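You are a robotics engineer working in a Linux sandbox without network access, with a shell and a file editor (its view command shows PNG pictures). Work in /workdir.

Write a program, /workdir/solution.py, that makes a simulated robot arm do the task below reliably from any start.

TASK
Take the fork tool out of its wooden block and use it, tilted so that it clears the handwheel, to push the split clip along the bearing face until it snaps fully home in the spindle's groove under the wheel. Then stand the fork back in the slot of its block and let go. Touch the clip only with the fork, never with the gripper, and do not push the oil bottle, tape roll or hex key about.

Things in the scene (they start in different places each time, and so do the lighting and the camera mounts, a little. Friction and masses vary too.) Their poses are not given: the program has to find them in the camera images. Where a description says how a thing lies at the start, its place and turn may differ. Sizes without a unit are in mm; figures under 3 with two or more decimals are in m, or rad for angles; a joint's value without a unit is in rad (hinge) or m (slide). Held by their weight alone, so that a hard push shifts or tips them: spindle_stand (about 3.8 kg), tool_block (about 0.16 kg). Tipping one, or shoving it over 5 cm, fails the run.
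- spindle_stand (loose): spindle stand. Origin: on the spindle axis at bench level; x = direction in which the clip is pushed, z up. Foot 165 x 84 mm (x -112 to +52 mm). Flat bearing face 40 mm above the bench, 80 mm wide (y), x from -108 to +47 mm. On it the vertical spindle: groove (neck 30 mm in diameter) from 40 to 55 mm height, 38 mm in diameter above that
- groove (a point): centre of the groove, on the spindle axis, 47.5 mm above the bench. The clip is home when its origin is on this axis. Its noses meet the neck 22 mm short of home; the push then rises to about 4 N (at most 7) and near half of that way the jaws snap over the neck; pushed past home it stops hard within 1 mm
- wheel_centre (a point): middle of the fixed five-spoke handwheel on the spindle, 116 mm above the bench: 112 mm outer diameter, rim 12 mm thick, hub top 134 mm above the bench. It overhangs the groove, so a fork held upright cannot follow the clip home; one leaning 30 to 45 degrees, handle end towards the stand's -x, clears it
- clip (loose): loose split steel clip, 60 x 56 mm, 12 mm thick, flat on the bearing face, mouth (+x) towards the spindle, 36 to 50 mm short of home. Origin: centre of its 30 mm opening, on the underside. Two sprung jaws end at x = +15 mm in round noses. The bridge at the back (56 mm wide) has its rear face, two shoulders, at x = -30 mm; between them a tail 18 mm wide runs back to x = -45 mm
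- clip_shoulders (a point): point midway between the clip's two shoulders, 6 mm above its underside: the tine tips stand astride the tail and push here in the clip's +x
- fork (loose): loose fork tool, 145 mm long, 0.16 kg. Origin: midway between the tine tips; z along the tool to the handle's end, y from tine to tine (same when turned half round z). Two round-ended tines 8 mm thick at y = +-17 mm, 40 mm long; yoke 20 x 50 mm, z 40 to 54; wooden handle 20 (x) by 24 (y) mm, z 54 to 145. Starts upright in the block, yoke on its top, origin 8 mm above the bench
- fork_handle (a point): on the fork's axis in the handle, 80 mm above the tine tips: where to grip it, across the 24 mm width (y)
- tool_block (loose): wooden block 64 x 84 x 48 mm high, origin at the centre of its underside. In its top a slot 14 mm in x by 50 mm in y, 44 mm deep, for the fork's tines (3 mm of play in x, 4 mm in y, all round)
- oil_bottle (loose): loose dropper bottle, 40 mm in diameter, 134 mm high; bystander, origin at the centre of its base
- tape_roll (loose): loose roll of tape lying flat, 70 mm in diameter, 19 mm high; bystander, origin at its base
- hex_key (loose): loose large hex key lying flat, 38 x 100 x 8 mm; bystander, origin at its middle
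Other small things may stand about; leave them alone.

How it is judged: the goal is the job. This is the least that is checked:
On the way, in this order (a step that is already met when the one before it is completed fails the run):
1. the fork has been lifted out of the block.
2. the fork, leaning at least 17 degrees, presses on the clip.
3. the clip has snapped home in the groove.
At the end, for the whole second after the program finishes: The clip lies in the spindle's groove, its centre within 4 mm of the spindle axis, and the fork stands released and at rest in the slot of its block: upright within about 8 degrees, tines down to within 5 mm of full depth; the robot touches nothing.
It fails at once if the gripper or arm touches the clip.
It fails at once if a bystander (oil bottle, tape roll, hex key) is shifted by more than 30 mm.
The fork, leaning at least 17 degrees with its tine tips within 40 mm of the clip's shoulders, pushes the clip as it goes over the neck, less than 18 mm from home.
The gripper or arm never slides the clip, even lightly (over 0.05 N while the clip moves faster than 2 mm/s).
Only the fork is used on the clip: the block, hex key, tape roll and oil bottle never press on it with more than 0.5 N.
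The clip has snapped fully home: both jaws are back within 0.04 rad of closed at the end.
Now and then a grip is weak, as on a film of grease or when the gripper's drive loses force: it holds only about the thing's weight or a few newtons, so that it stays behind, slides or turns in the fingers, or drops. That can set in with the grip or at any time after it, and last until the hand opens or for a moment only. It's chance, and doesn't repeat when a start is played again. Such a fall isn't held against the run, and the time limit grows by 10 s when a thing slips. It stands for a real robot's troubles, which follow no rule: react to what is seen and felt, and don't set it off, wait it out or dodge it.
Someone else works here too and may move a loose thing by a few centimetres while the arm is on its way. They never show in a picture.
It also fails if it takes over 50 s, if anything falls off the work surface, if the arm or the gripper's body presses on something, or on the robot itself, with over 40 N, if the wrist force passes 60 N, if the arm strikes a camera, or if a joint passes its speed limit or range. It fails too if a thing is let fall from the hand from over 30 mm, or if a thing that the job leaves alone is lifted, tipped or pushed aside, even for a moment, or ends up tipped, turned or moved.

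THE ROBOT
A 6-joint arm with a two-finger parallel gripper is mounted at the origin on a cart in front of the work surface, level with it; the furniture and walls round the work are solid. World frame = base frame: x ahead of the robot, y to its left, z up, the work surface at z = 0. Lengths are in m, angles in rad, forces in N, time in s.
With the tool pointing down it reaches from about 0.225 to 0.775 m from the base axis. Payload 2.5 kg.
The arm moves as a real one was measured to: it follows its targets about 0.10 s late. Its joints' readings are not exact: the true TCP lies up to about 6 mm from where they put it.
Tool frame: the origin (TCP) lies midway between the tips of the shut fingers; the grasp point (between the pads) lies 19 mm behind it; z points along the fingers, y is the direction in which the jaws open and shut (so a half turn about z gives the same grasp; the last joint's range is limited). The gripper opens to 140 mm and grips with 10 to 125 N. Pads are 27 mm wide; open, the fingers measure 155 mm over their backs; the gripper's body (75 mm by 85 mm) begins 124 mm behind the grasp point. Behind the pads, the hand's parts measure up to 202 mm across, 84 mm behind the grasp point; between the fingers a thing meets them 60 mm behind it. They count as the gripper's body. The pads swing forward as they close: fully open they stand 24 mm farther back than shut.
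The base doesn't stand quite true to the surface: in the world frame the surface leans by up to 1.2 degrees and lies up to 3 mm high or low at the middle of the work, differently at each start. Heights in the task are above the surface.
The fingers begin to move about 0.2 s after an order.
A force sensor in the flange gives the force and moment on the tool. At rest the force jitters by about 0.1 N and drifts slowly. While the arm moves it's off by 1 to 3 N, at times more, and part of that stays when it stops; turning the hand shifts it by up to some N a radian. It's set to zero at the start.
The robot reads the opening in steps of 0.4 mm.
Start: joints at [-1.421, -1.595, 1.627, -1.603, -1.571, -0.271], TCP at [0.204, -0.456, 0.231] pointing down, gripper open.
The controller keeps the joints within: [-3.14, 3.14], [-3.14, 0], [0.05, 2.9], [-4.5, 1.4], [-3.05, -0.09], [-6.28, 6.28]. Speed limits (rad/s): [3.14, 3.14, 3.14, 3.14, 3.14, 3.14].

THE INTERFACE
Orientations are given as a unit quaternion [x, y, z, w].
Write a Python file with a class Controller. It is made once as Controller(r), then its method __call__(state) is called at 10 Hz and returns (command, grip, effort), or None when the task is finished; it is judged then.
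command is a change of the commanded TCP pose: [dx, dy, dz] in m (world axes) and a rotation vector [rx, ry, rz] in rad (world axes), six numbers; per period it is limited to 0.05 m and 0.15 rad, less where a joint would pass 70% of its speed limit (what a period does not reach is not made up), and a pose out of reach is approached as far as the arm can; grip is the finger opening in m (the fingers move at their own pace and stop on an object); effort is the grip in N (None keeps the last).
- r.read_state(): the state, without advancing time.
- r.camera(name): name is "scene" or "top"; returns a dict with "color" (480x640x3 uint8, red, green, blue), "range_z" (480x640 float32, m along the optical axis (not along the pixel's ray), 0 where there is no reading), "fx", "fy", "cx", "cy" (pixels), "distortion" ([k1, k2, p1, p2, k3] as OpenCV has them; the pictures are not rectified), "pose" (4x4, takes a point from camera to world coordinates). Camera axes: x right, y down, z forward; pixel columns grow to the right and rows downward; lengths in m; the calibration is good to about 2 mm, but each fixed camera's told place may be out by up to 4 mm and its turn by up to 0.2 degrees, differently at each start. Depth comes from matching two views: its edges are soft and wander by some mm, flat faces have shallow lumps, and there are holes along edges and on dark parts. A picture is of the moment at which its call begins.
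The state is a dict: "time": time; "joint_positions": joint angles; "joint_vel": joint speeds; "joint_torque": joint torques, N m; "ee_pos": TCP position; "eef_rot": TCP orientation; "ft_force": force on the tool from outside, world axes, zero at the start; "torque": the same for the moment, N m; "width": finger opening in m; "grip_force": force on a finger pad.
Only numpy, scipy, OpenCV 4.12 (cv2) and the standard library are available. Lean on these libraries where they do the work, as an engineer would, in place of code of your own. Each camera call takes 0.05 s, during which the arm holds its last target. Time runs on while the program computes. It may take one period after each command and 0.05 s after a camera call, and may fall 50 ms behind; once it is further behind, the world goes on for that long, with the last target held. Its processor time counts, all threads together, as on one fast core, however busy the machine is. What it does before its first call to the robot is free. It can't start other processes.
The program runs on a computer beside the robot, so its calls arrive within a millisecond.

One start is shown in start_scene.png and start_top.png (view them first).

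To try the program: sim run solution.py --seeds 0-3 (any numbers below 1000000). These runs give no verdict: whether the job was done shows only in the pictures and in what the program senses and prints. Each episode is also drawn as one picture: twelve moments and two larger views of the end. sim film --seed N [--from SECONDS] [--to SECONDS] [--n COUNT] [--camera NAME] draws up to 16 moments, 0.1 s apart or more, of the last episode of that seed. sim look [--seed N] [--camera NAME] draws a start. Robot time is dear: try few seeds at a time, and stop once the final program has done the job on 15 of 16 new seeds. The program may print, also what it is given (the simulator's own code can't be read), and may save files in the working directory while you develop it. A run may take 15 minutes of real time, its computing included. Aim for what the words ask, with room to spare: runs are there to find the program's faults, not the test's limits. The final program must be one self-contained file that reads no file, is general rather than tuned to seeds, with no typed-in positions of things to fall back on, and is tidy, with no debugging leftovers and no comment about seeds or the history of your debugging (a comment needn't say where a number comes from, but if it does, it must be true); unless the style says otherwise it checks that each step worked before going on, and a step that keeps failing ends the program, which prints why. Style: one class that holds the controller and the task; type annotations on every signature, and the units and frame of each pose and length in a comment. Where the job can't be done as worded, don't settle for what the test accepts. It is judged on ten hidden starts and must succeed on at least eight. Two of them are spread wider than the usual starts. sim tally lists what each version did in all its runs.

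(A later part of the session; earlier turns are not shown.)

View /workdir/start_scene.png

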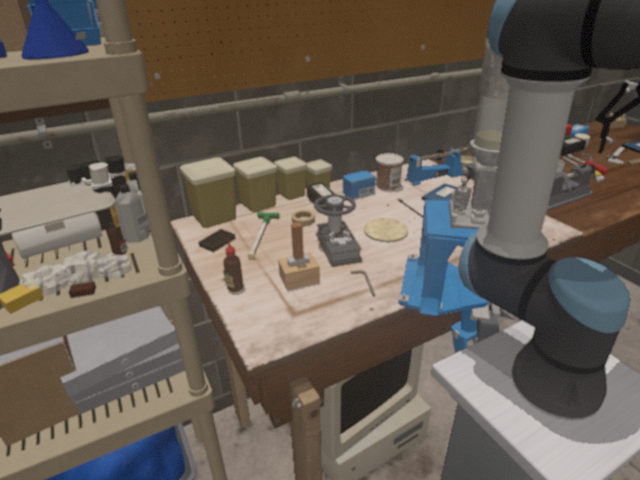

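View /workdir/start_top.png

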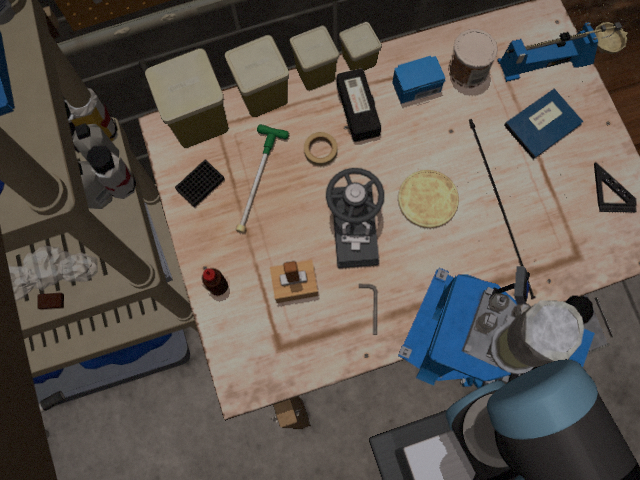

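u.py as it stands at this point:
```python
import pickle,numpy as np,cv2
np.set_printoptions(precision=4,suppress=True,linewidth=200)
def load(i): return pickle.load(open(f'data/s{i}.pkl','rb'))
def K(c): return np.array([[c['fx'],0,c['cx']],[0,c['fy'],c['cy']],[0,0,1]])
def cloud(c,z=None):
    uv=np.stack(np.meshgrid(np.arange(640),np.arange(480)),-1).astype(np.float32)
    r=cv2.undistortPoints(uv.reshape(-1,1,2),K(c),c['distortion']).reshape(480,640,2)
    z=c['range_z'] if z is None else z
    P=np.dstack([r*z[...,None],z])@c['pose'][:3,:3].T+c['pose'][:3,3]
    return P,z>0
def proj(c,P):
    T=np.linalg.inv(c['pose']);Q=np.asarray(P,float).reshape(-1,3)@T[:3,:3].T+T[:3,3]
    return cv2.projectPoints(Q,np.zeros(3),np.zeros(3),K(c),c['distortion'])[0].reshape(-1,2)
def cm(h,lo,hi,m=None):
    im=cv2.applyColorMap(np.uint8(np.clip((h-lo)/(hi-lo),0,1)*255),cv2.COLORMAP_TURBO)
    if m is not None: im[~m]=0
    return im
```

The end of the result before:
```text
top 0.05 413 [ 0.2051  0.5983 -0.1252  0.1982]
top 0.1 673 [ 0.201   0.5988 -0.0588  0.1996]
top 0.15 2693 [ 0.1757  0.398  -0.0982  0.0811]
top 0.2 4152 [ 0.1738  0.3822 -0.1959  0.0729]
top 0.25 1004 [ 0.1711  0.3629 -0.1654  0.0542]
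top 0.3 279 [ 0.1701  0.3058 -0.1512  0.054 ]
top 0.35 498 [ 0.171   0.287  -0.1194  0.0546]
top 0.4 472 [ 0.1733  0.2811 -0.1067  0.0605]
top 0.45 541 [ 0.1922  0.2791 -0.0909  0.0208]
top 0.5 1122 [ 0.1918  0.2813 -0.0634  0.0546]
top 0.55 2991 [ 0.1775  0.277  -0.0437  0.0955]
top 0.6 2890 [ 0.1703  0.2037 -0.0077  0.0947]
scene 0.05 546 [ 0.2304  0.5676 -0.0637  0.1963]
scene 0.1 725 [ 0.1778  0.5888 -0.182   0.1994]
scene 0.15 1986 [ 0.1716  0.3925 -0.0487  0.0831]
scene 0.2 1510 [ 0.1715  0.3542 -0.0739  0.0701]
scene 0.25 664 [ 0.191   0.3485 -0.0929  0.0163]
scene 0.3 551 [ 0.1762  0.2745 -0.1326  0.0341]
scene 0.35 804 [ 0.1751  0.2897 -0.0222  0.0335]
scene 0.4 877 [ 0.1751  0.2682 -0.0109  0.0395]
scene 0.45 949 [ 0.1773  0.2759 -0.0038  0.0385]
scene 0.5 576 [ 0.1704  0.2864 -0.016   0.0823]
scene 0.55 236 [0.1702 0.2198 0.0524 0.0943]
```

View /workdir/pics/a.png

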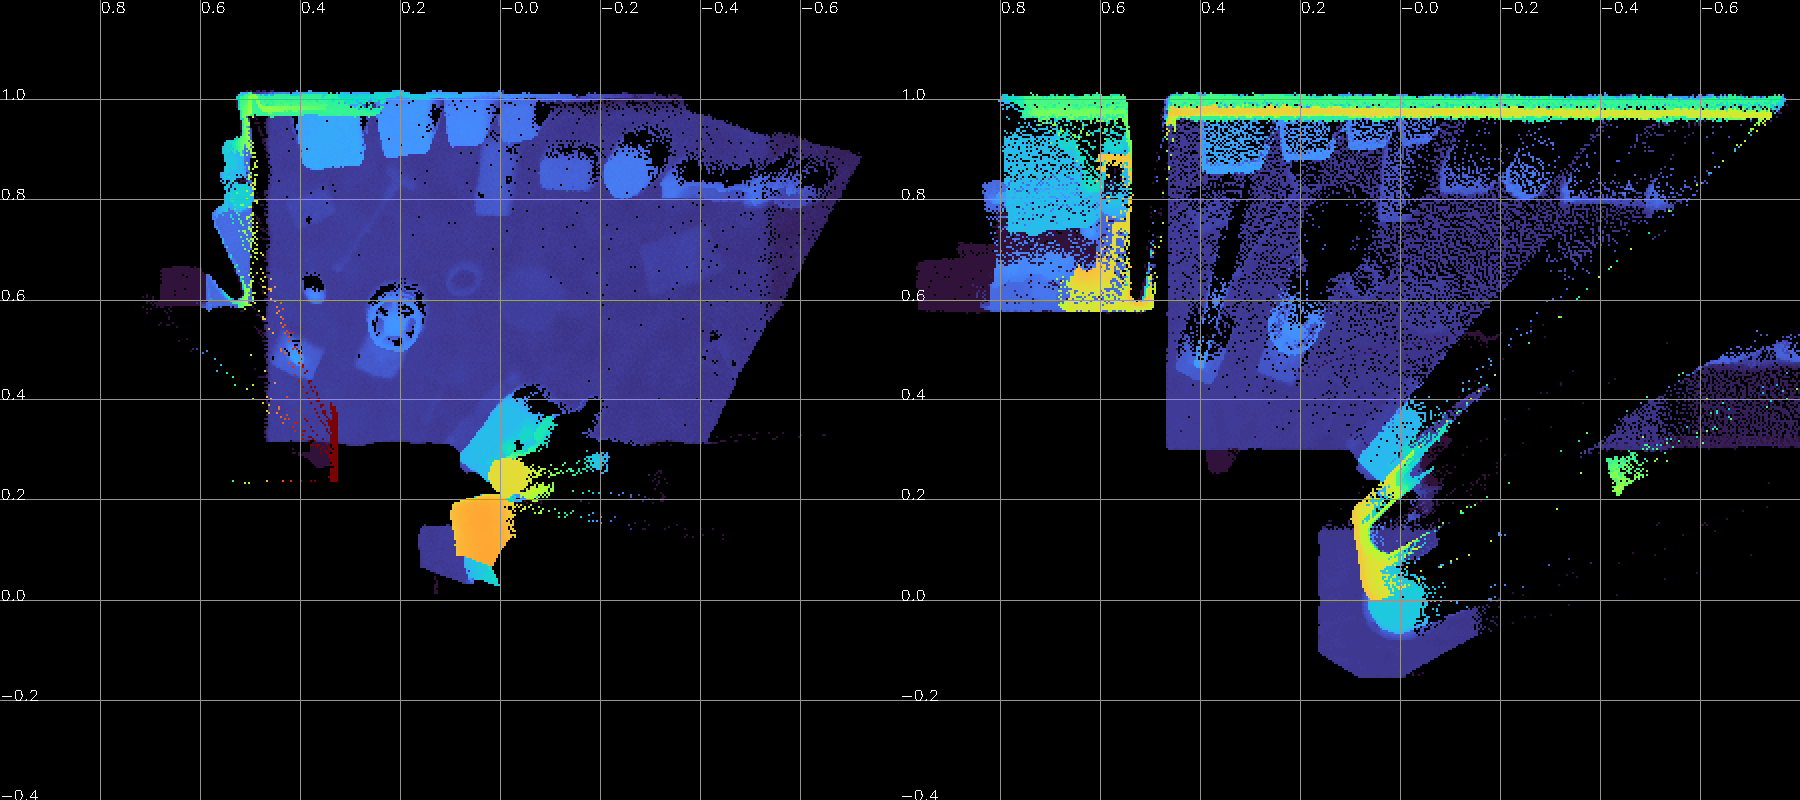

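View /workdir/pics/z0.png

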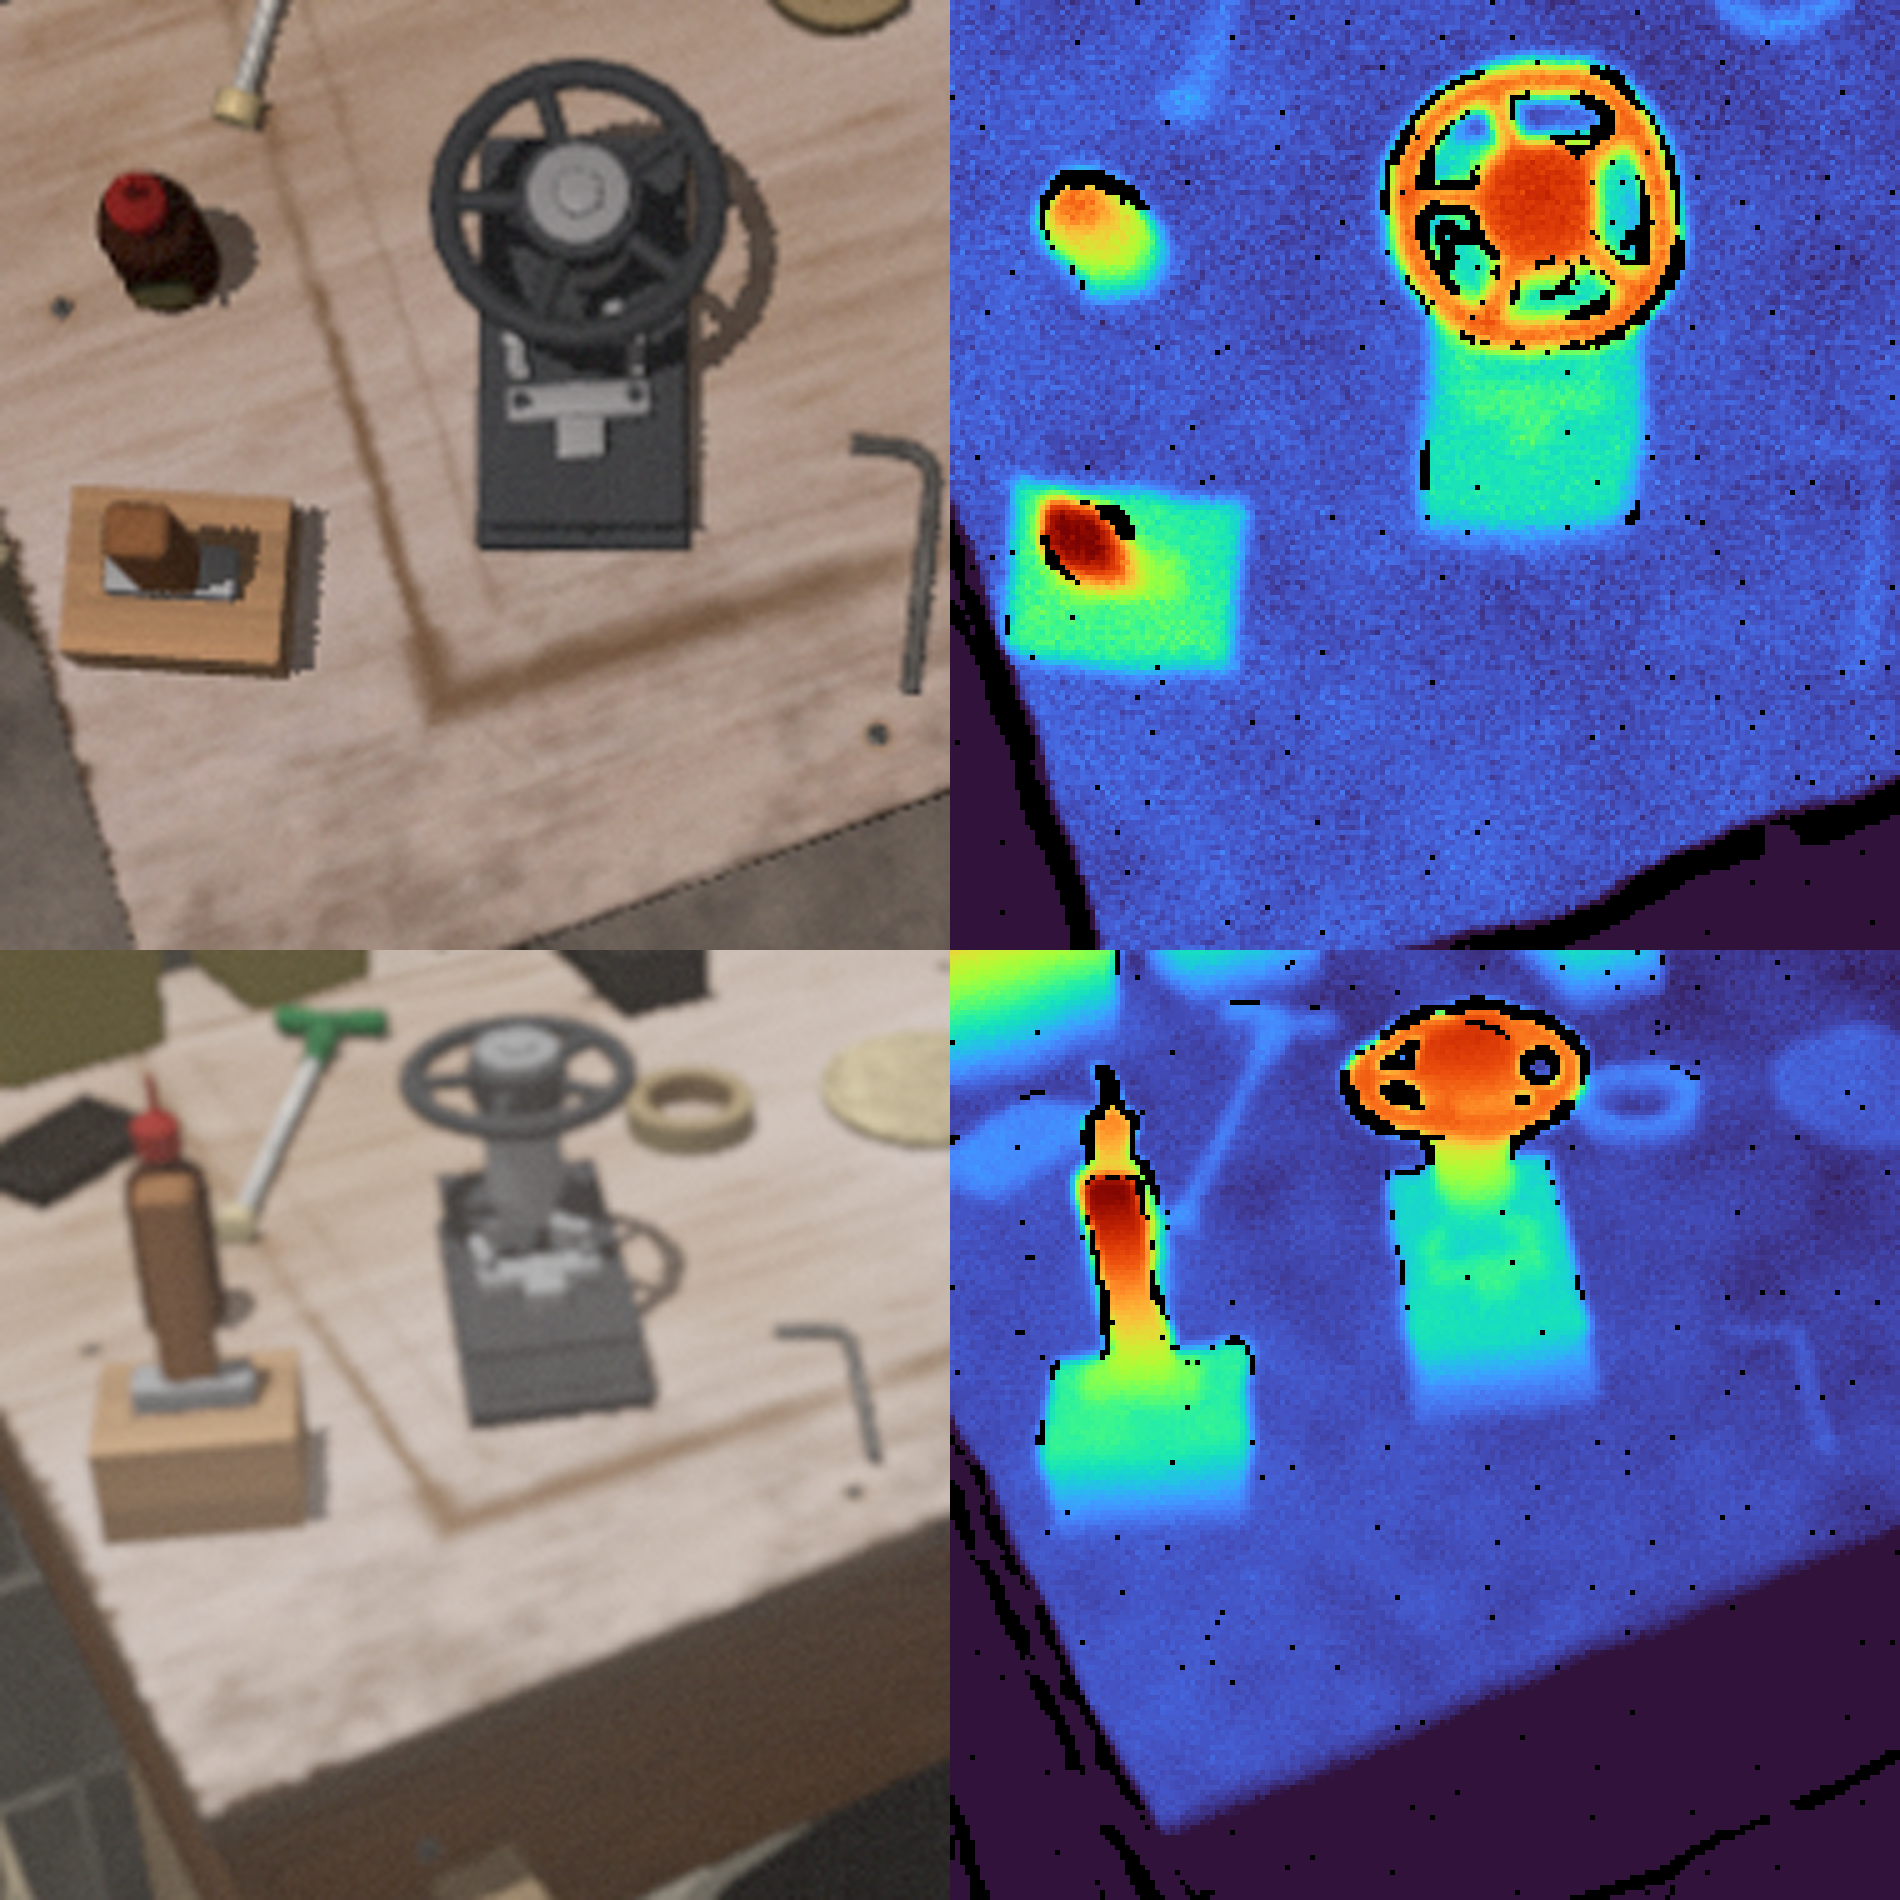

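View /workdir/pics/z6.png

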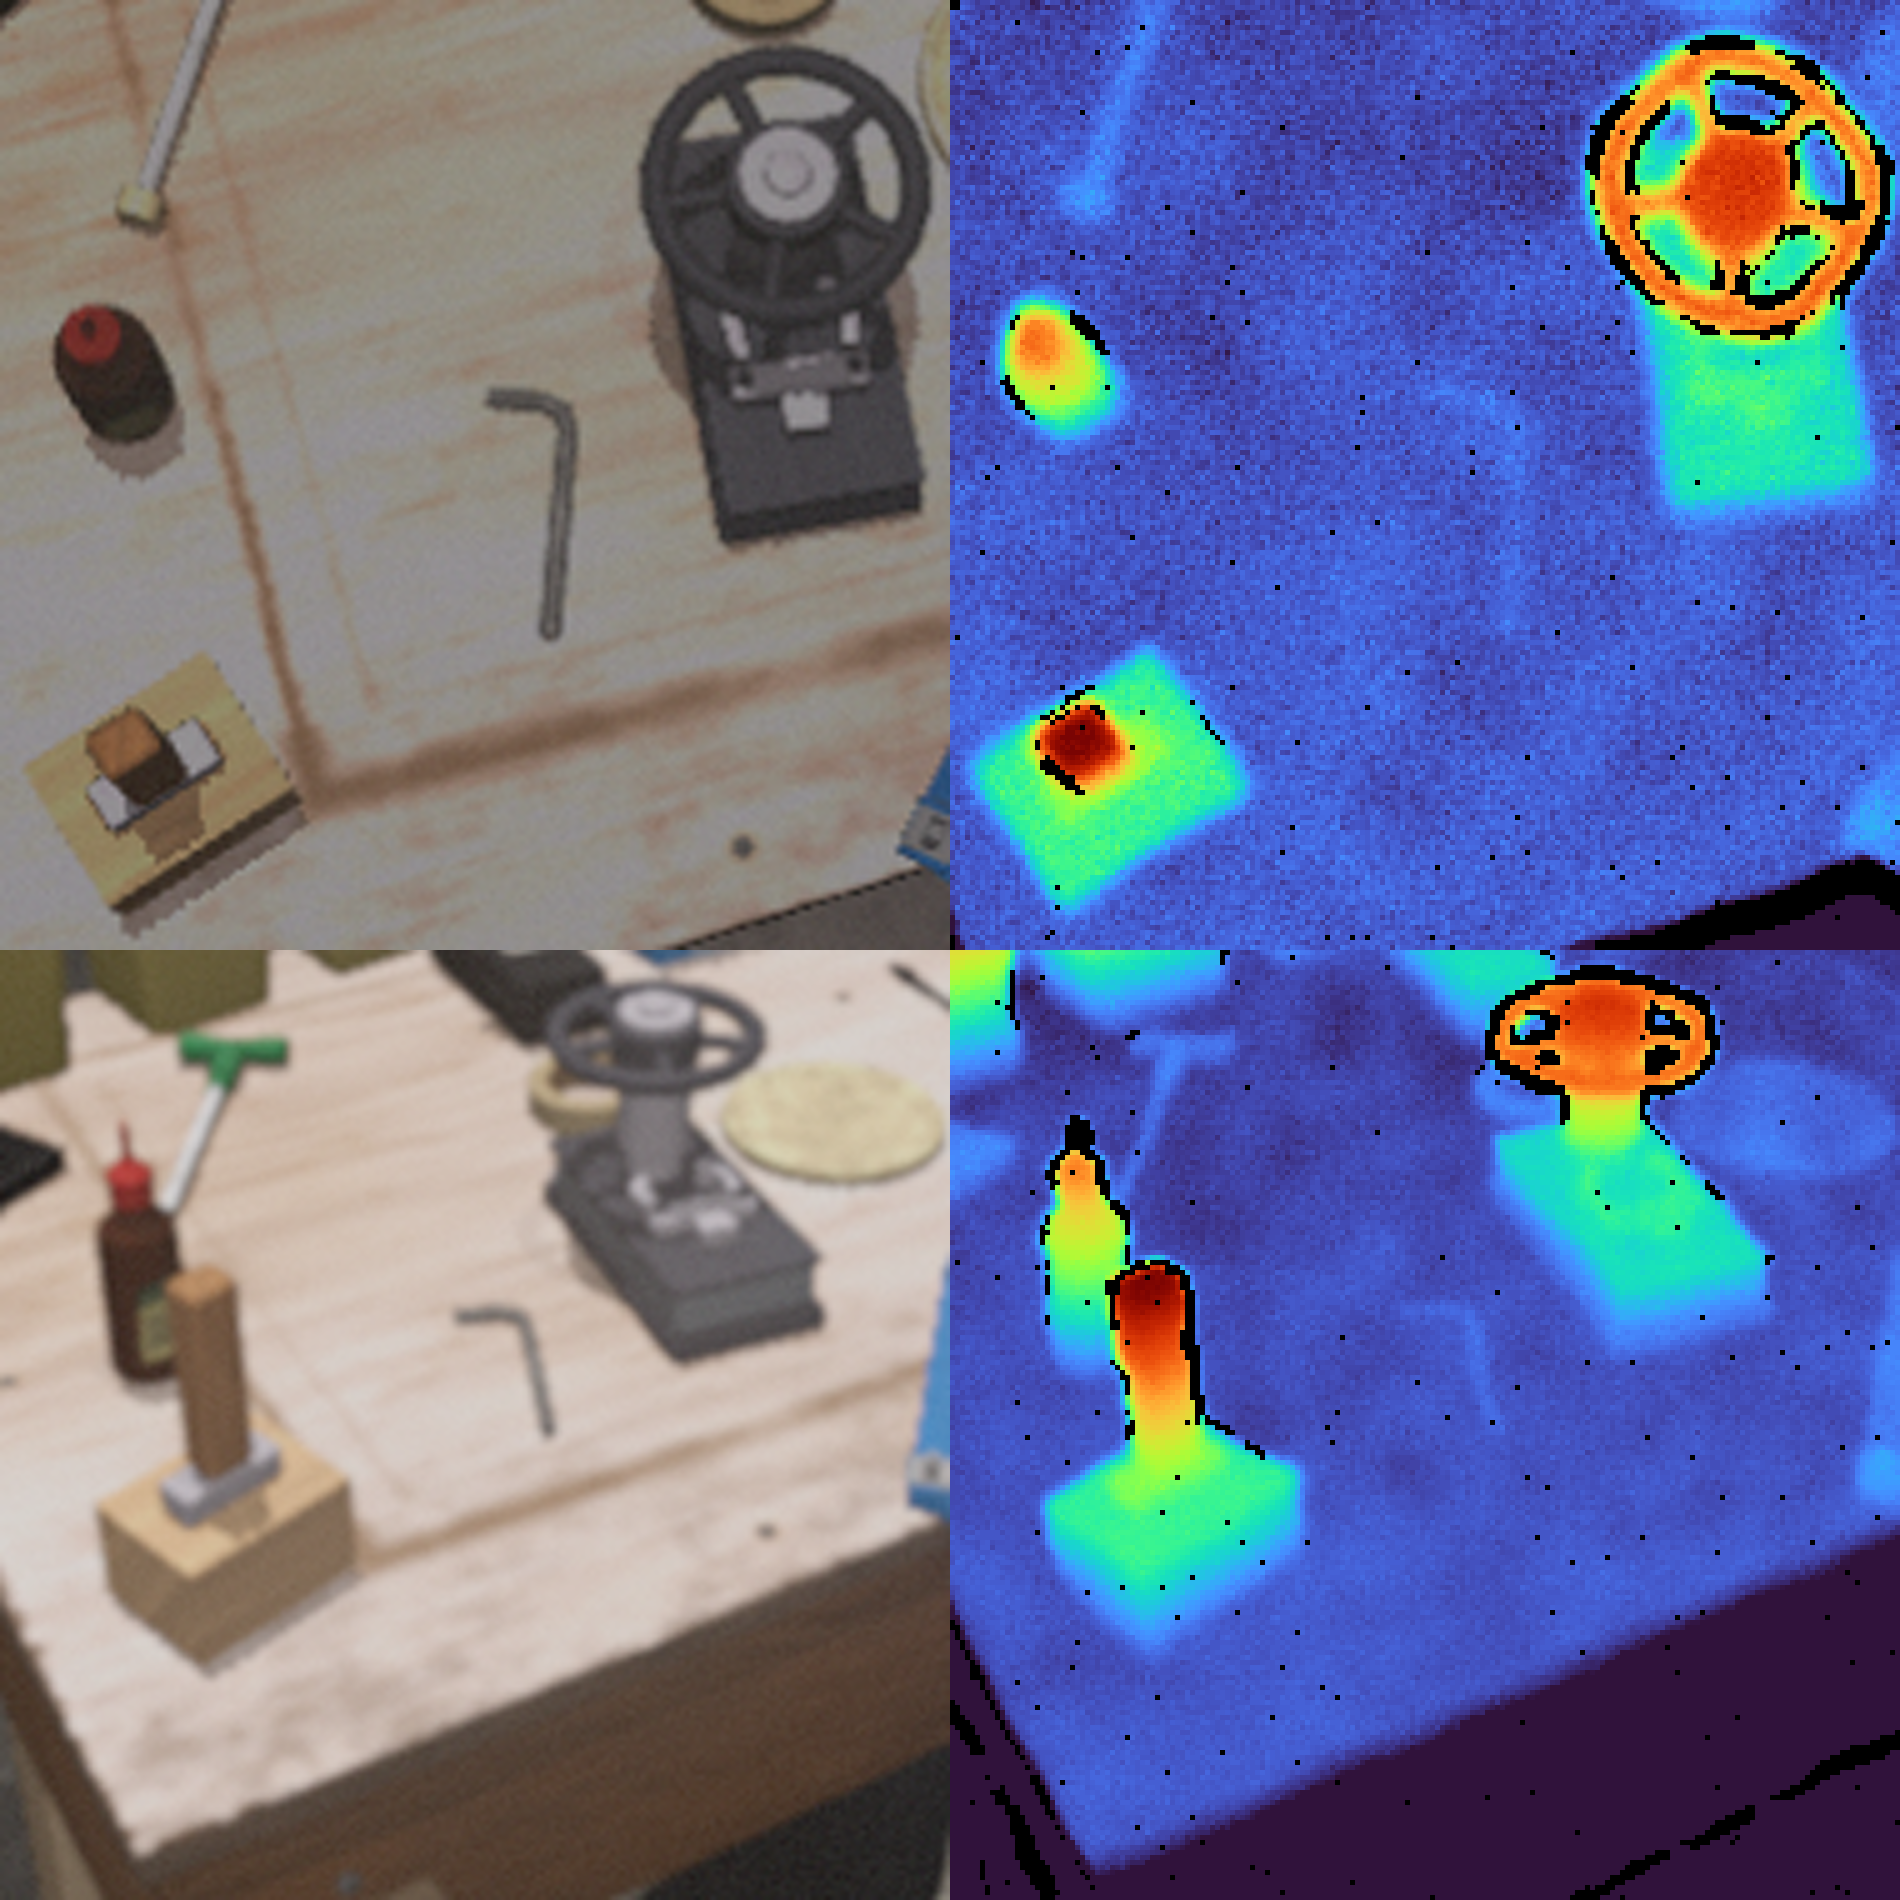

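```bash
cd /workdir; cat > v3.py <<'E'
from u import *
from scipy.spatial.transform import Rotation as R
from scipy.spatial import cKDTree
from scipy import ndimage as ni
DH=[(.1625,0,np.pi/2),(0,-.425,0),(0,-.3922,0),(.1333,0,np.pi/2),(.0997,0,-np.pi/2),(.0996,0,0)]
def fk(q):
    T=np.diag([-1.,-1,1,1]);o=[]
    for t,(d,a,al) in zip(q,DH):
        c,s,ca,sa=np.cos(t),np.sin(t),np.cos(al),np.sin(al)
        T=T@np.array([[c,-s*ca,s*sa,a*c],[s,c*ca,-c*sa,a*s],[0,sa,ca,d],[0,0,0,1]]);o.append(T)
    return o
d=load(0);st=d['st'];T=fk(st['joint_positions'])[-1]
print(T,R.from_quat(st['eef_rot']).as_matrix(),T[:3,:3].T@(st['ee_pos']-T[:3,3]),T[:3,:3].T@R.from_quat(st['eef_rot']).as_matrix())
E=np.eye(4);E[:3,:3]=R.from_quat(st['eef_rot']).as_matrix();E[:3,3]=st['ee_pos'];TOOL=np.linalg.inv(T)@E
def ik(G):
    G=G@np.linalg.inv(TOOL);q=np.array([.2,-1.6,1.7,-1.6,-1.57,0.])
    for i in range(40):
        F=fk(q);e=np.r_[G[:3,3]-F[-1][:3,3],R.from_matrix(G[:3,:3]@F[-1][:3,:3].T).as_rotvec()]
        A=[np.eye(4)]+F[:-1];J=np.array([np.r_[np.cross(a[:3,2],F[-1][:3,3]-a[:3,3]),a[:3,2]] for a in A]).T
        q+=np.clip(np.linalg.solve(J,e),-.3,.3)
    return q
for s in range(12):
    d=load(s);P,m=cloud(d['top'][0]);P=P[m]
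    if s<3:
        k=P[:,2]>.75;print('high',k.sum(),np.percentile(P[k],[1,25,50,75,99],axis=0).T)
    Q,m=cloud(d['scene'][0]);A=P[(P[:,0]>.215)&(P[:,0]<.45)&(P[:,1]<.09)&(P[:,2]>.15)]
    tree=cKDTree(A)
    W=P[(P[:,0]>.3)&(P[:,0]<.8)&(P[:,1]<.47)&(P[:,1]>-.1)]
    t=W[(W[:,2]>.105)&(W[:,2]<.14)&(W[:,0]>.43)];n=cKDTree(t[:,:2]).query_ball_point(t[:,:2],.058,return_length=True);c=t[n.argmax(),:2]
    c=t[np.linalg.norm(t[:,:2]-c,axis=1)<.07,:2].mean(0)
    r=np.linalg.norm(W[:,:2]-c,axis=1);f=W[(r>.06)&(r<.105)&(abs(W[:,2]-.042)<.012),:2]-c;f=np.median(f,0);yaw=np.arctan2(-f[1],-f[0])
    b=W[(W[:,2]>.143)&(W[:,2]<.165)&(r>.07)&(W[:,1]>.12)];b=np.median(b,0)
    o=[]
    for g in (35,20,10,0):
        Rz=R.from_euler('z',yaw).as_matrix();a=np.radians(35)
        gp=np.r_[c,0]+Rz@np.array([-.1-.092*np.sin(a),0,.045+.092*np.cos(a)])
        G=np.eye(4);G[:3,:3]=Rz@R.from_euler('y',-np.radians(g)).as_matrix()@np.diag([1,-1,-1]);G[:3,3]=gp+.019*G[:3,2]
        q=ik(G);F=fk(q);z=F[0][:3,2];p=[f[:3,3] for f in F]
        seg=[(p[0]+.138*z,p[1]+.138*z,.055),(p[1]+.007*z,p[2]+.007*z,.042),(p[2]-.01*z,p[3],.042),(p[3],p[4],.042),(p[4],G[:3,3]-.12*G[:3,2],.045)]
        o.append(min(tree.query(np.linspace(a,b,20))[0].min()-r for a,b,r in seg))
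    print(s,c,round(np.degrees(yaw)),b,np.array(o),q)
E
python3 v3.py; sim look --seed 6 --camera foo
```

```text
[[-0.9128 -0.4085 -0.      0.2035]
 [-0.4085  0.9128  0.     -0.4564]
 [ 0.      0.     -1.      0.475 ]
 [ 0.      0.      0.      1.    ]] [[ 0.4085 -0.9128 -0.    ]
 [-0.9128 -0.4085  0.    ]
 [-0.      0.     -1.    ]] [-0.0006 -0.0003  0.2438] [[ 0.  1.  0.]
 [-1.  0. -0.]
 [-0. -0.  1.]]
high 50569 [[0.2426 0.2563 0.2738 0.3008 0.3602]
 [0.3263 0.3268 0.3271 0.3273 0.3304]
 [1.1927 1.2276 1.2462 1.2629 1.2852]]
0 [0.5492 0.212 ] -22 [0.4827 0.4056 0.1545] [0.0914 0.0602 0.0378 0.018 ] [ 0.305  -1.5629  1.9355 -1.9434 -1.5708  0.6826]
high 21121 [[0.2688 0.279  0.2906 0.3077 0.3556]
 [0.3432 0.3437 0.3439 0.3441 0.3553]
 [1.1627 1.2117 1.2238 1.2372 1.2579]]
1 [0.4686 0.2525] 13 [0.4921 0.3946 0.1493] [ 0.0768  0.0266 -0.006  -0.015 ] [ 0.2475 -1.8249  2.1604 -1.9063 -1.5708  0.0258]
high 28162 [[0.2281 0.2419 0.2587 0.2854 0.3667]
 [0.3219 0.3226 0.3229 0.3232 0.333 ]
 [1.1684 1.2155 1.2316 1.2483 1.2717]]
2 [0.5189 0.2041] -18 [0.4866 0.3863 0.1516] [0.0811 0.0529 0.0337 0.0152] [ 0.2885 -1.6584  2.0265 -1.9389 -1.5708  0.5954]
3 [0.6244 0.1683] 2 [0.54   0.2947 0.1466] [-0.0365 -0.0343 -0.0396 -0.04  ] [ 0.0601 -1.535   1.9069 -1.9427 -1.5708  0.0227]
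4 [0.5204 0.1485] -18 [0.4673 0.3276 0.1516] [ 0.0365 -0.0022 -0.0169 -0.0247] [ 0.157  -1.7288  2.087  -1.9289 -1.5708  0.4647]
5 [0.6629 0.168 ] -10 [0.3909 0.3827 0.1512] [ 0.0125 -0.0036 -0.0143 -0.0237] [ 0.1168 -1.4186  1.7778 -1.93   -1.5708  0.2938]
6 [0.5621 0.0834] -4 [0.429  0.3746 0.155 ] [ 0.0017 -0.0166 -0.0403 -0.0368] [-0.1013 -1.7347  2.0917 -1.9279 -1.5708 -0.0385]
7 [0.6692 0.2066] -13 [0.4919 0.3063 0.1517] [ 0.0405  0.0187  0.0067 -0.0038] [ 0.1987 -1.3604  1.7075 -1.9179 -1.5708  0.4271]
8 [0.6477 0.1368] 8 [0.3637 0.3696 0.1492] [-0.0348 -0.04   -0.0341 -0.0388] [-0.0374 -1.5089  1.8792 -1.9412 -1.5708 -0.1772]
9 [0.5367 0.1728] 10 [0.4677 0.3074 0.1497] [ 0.0144  0.0005 -0.0399 -0.0392] [ 0.0342 -1.7528  2.1063 -1.9243 -1.5708 -0.1339]
10 [0.5451 0.1693] -14 [0.3631 0.3119 0.1537] [ 0.0403  0.0068  0.0013 -0.0126] [ 0.1753 -1.6639  2.0315 -1.9384 -1.5708  0.419 ]
11 [0.4728 0.1763] -19 [0.5433 0.3207 0.146 ] [ 0.0679  0.0293  0.0064 -0.0023] [ 0.2591 -1.7956  2.1391 -1.9143 -1.5708  0.5853]
refused: cameras: scene, top
```

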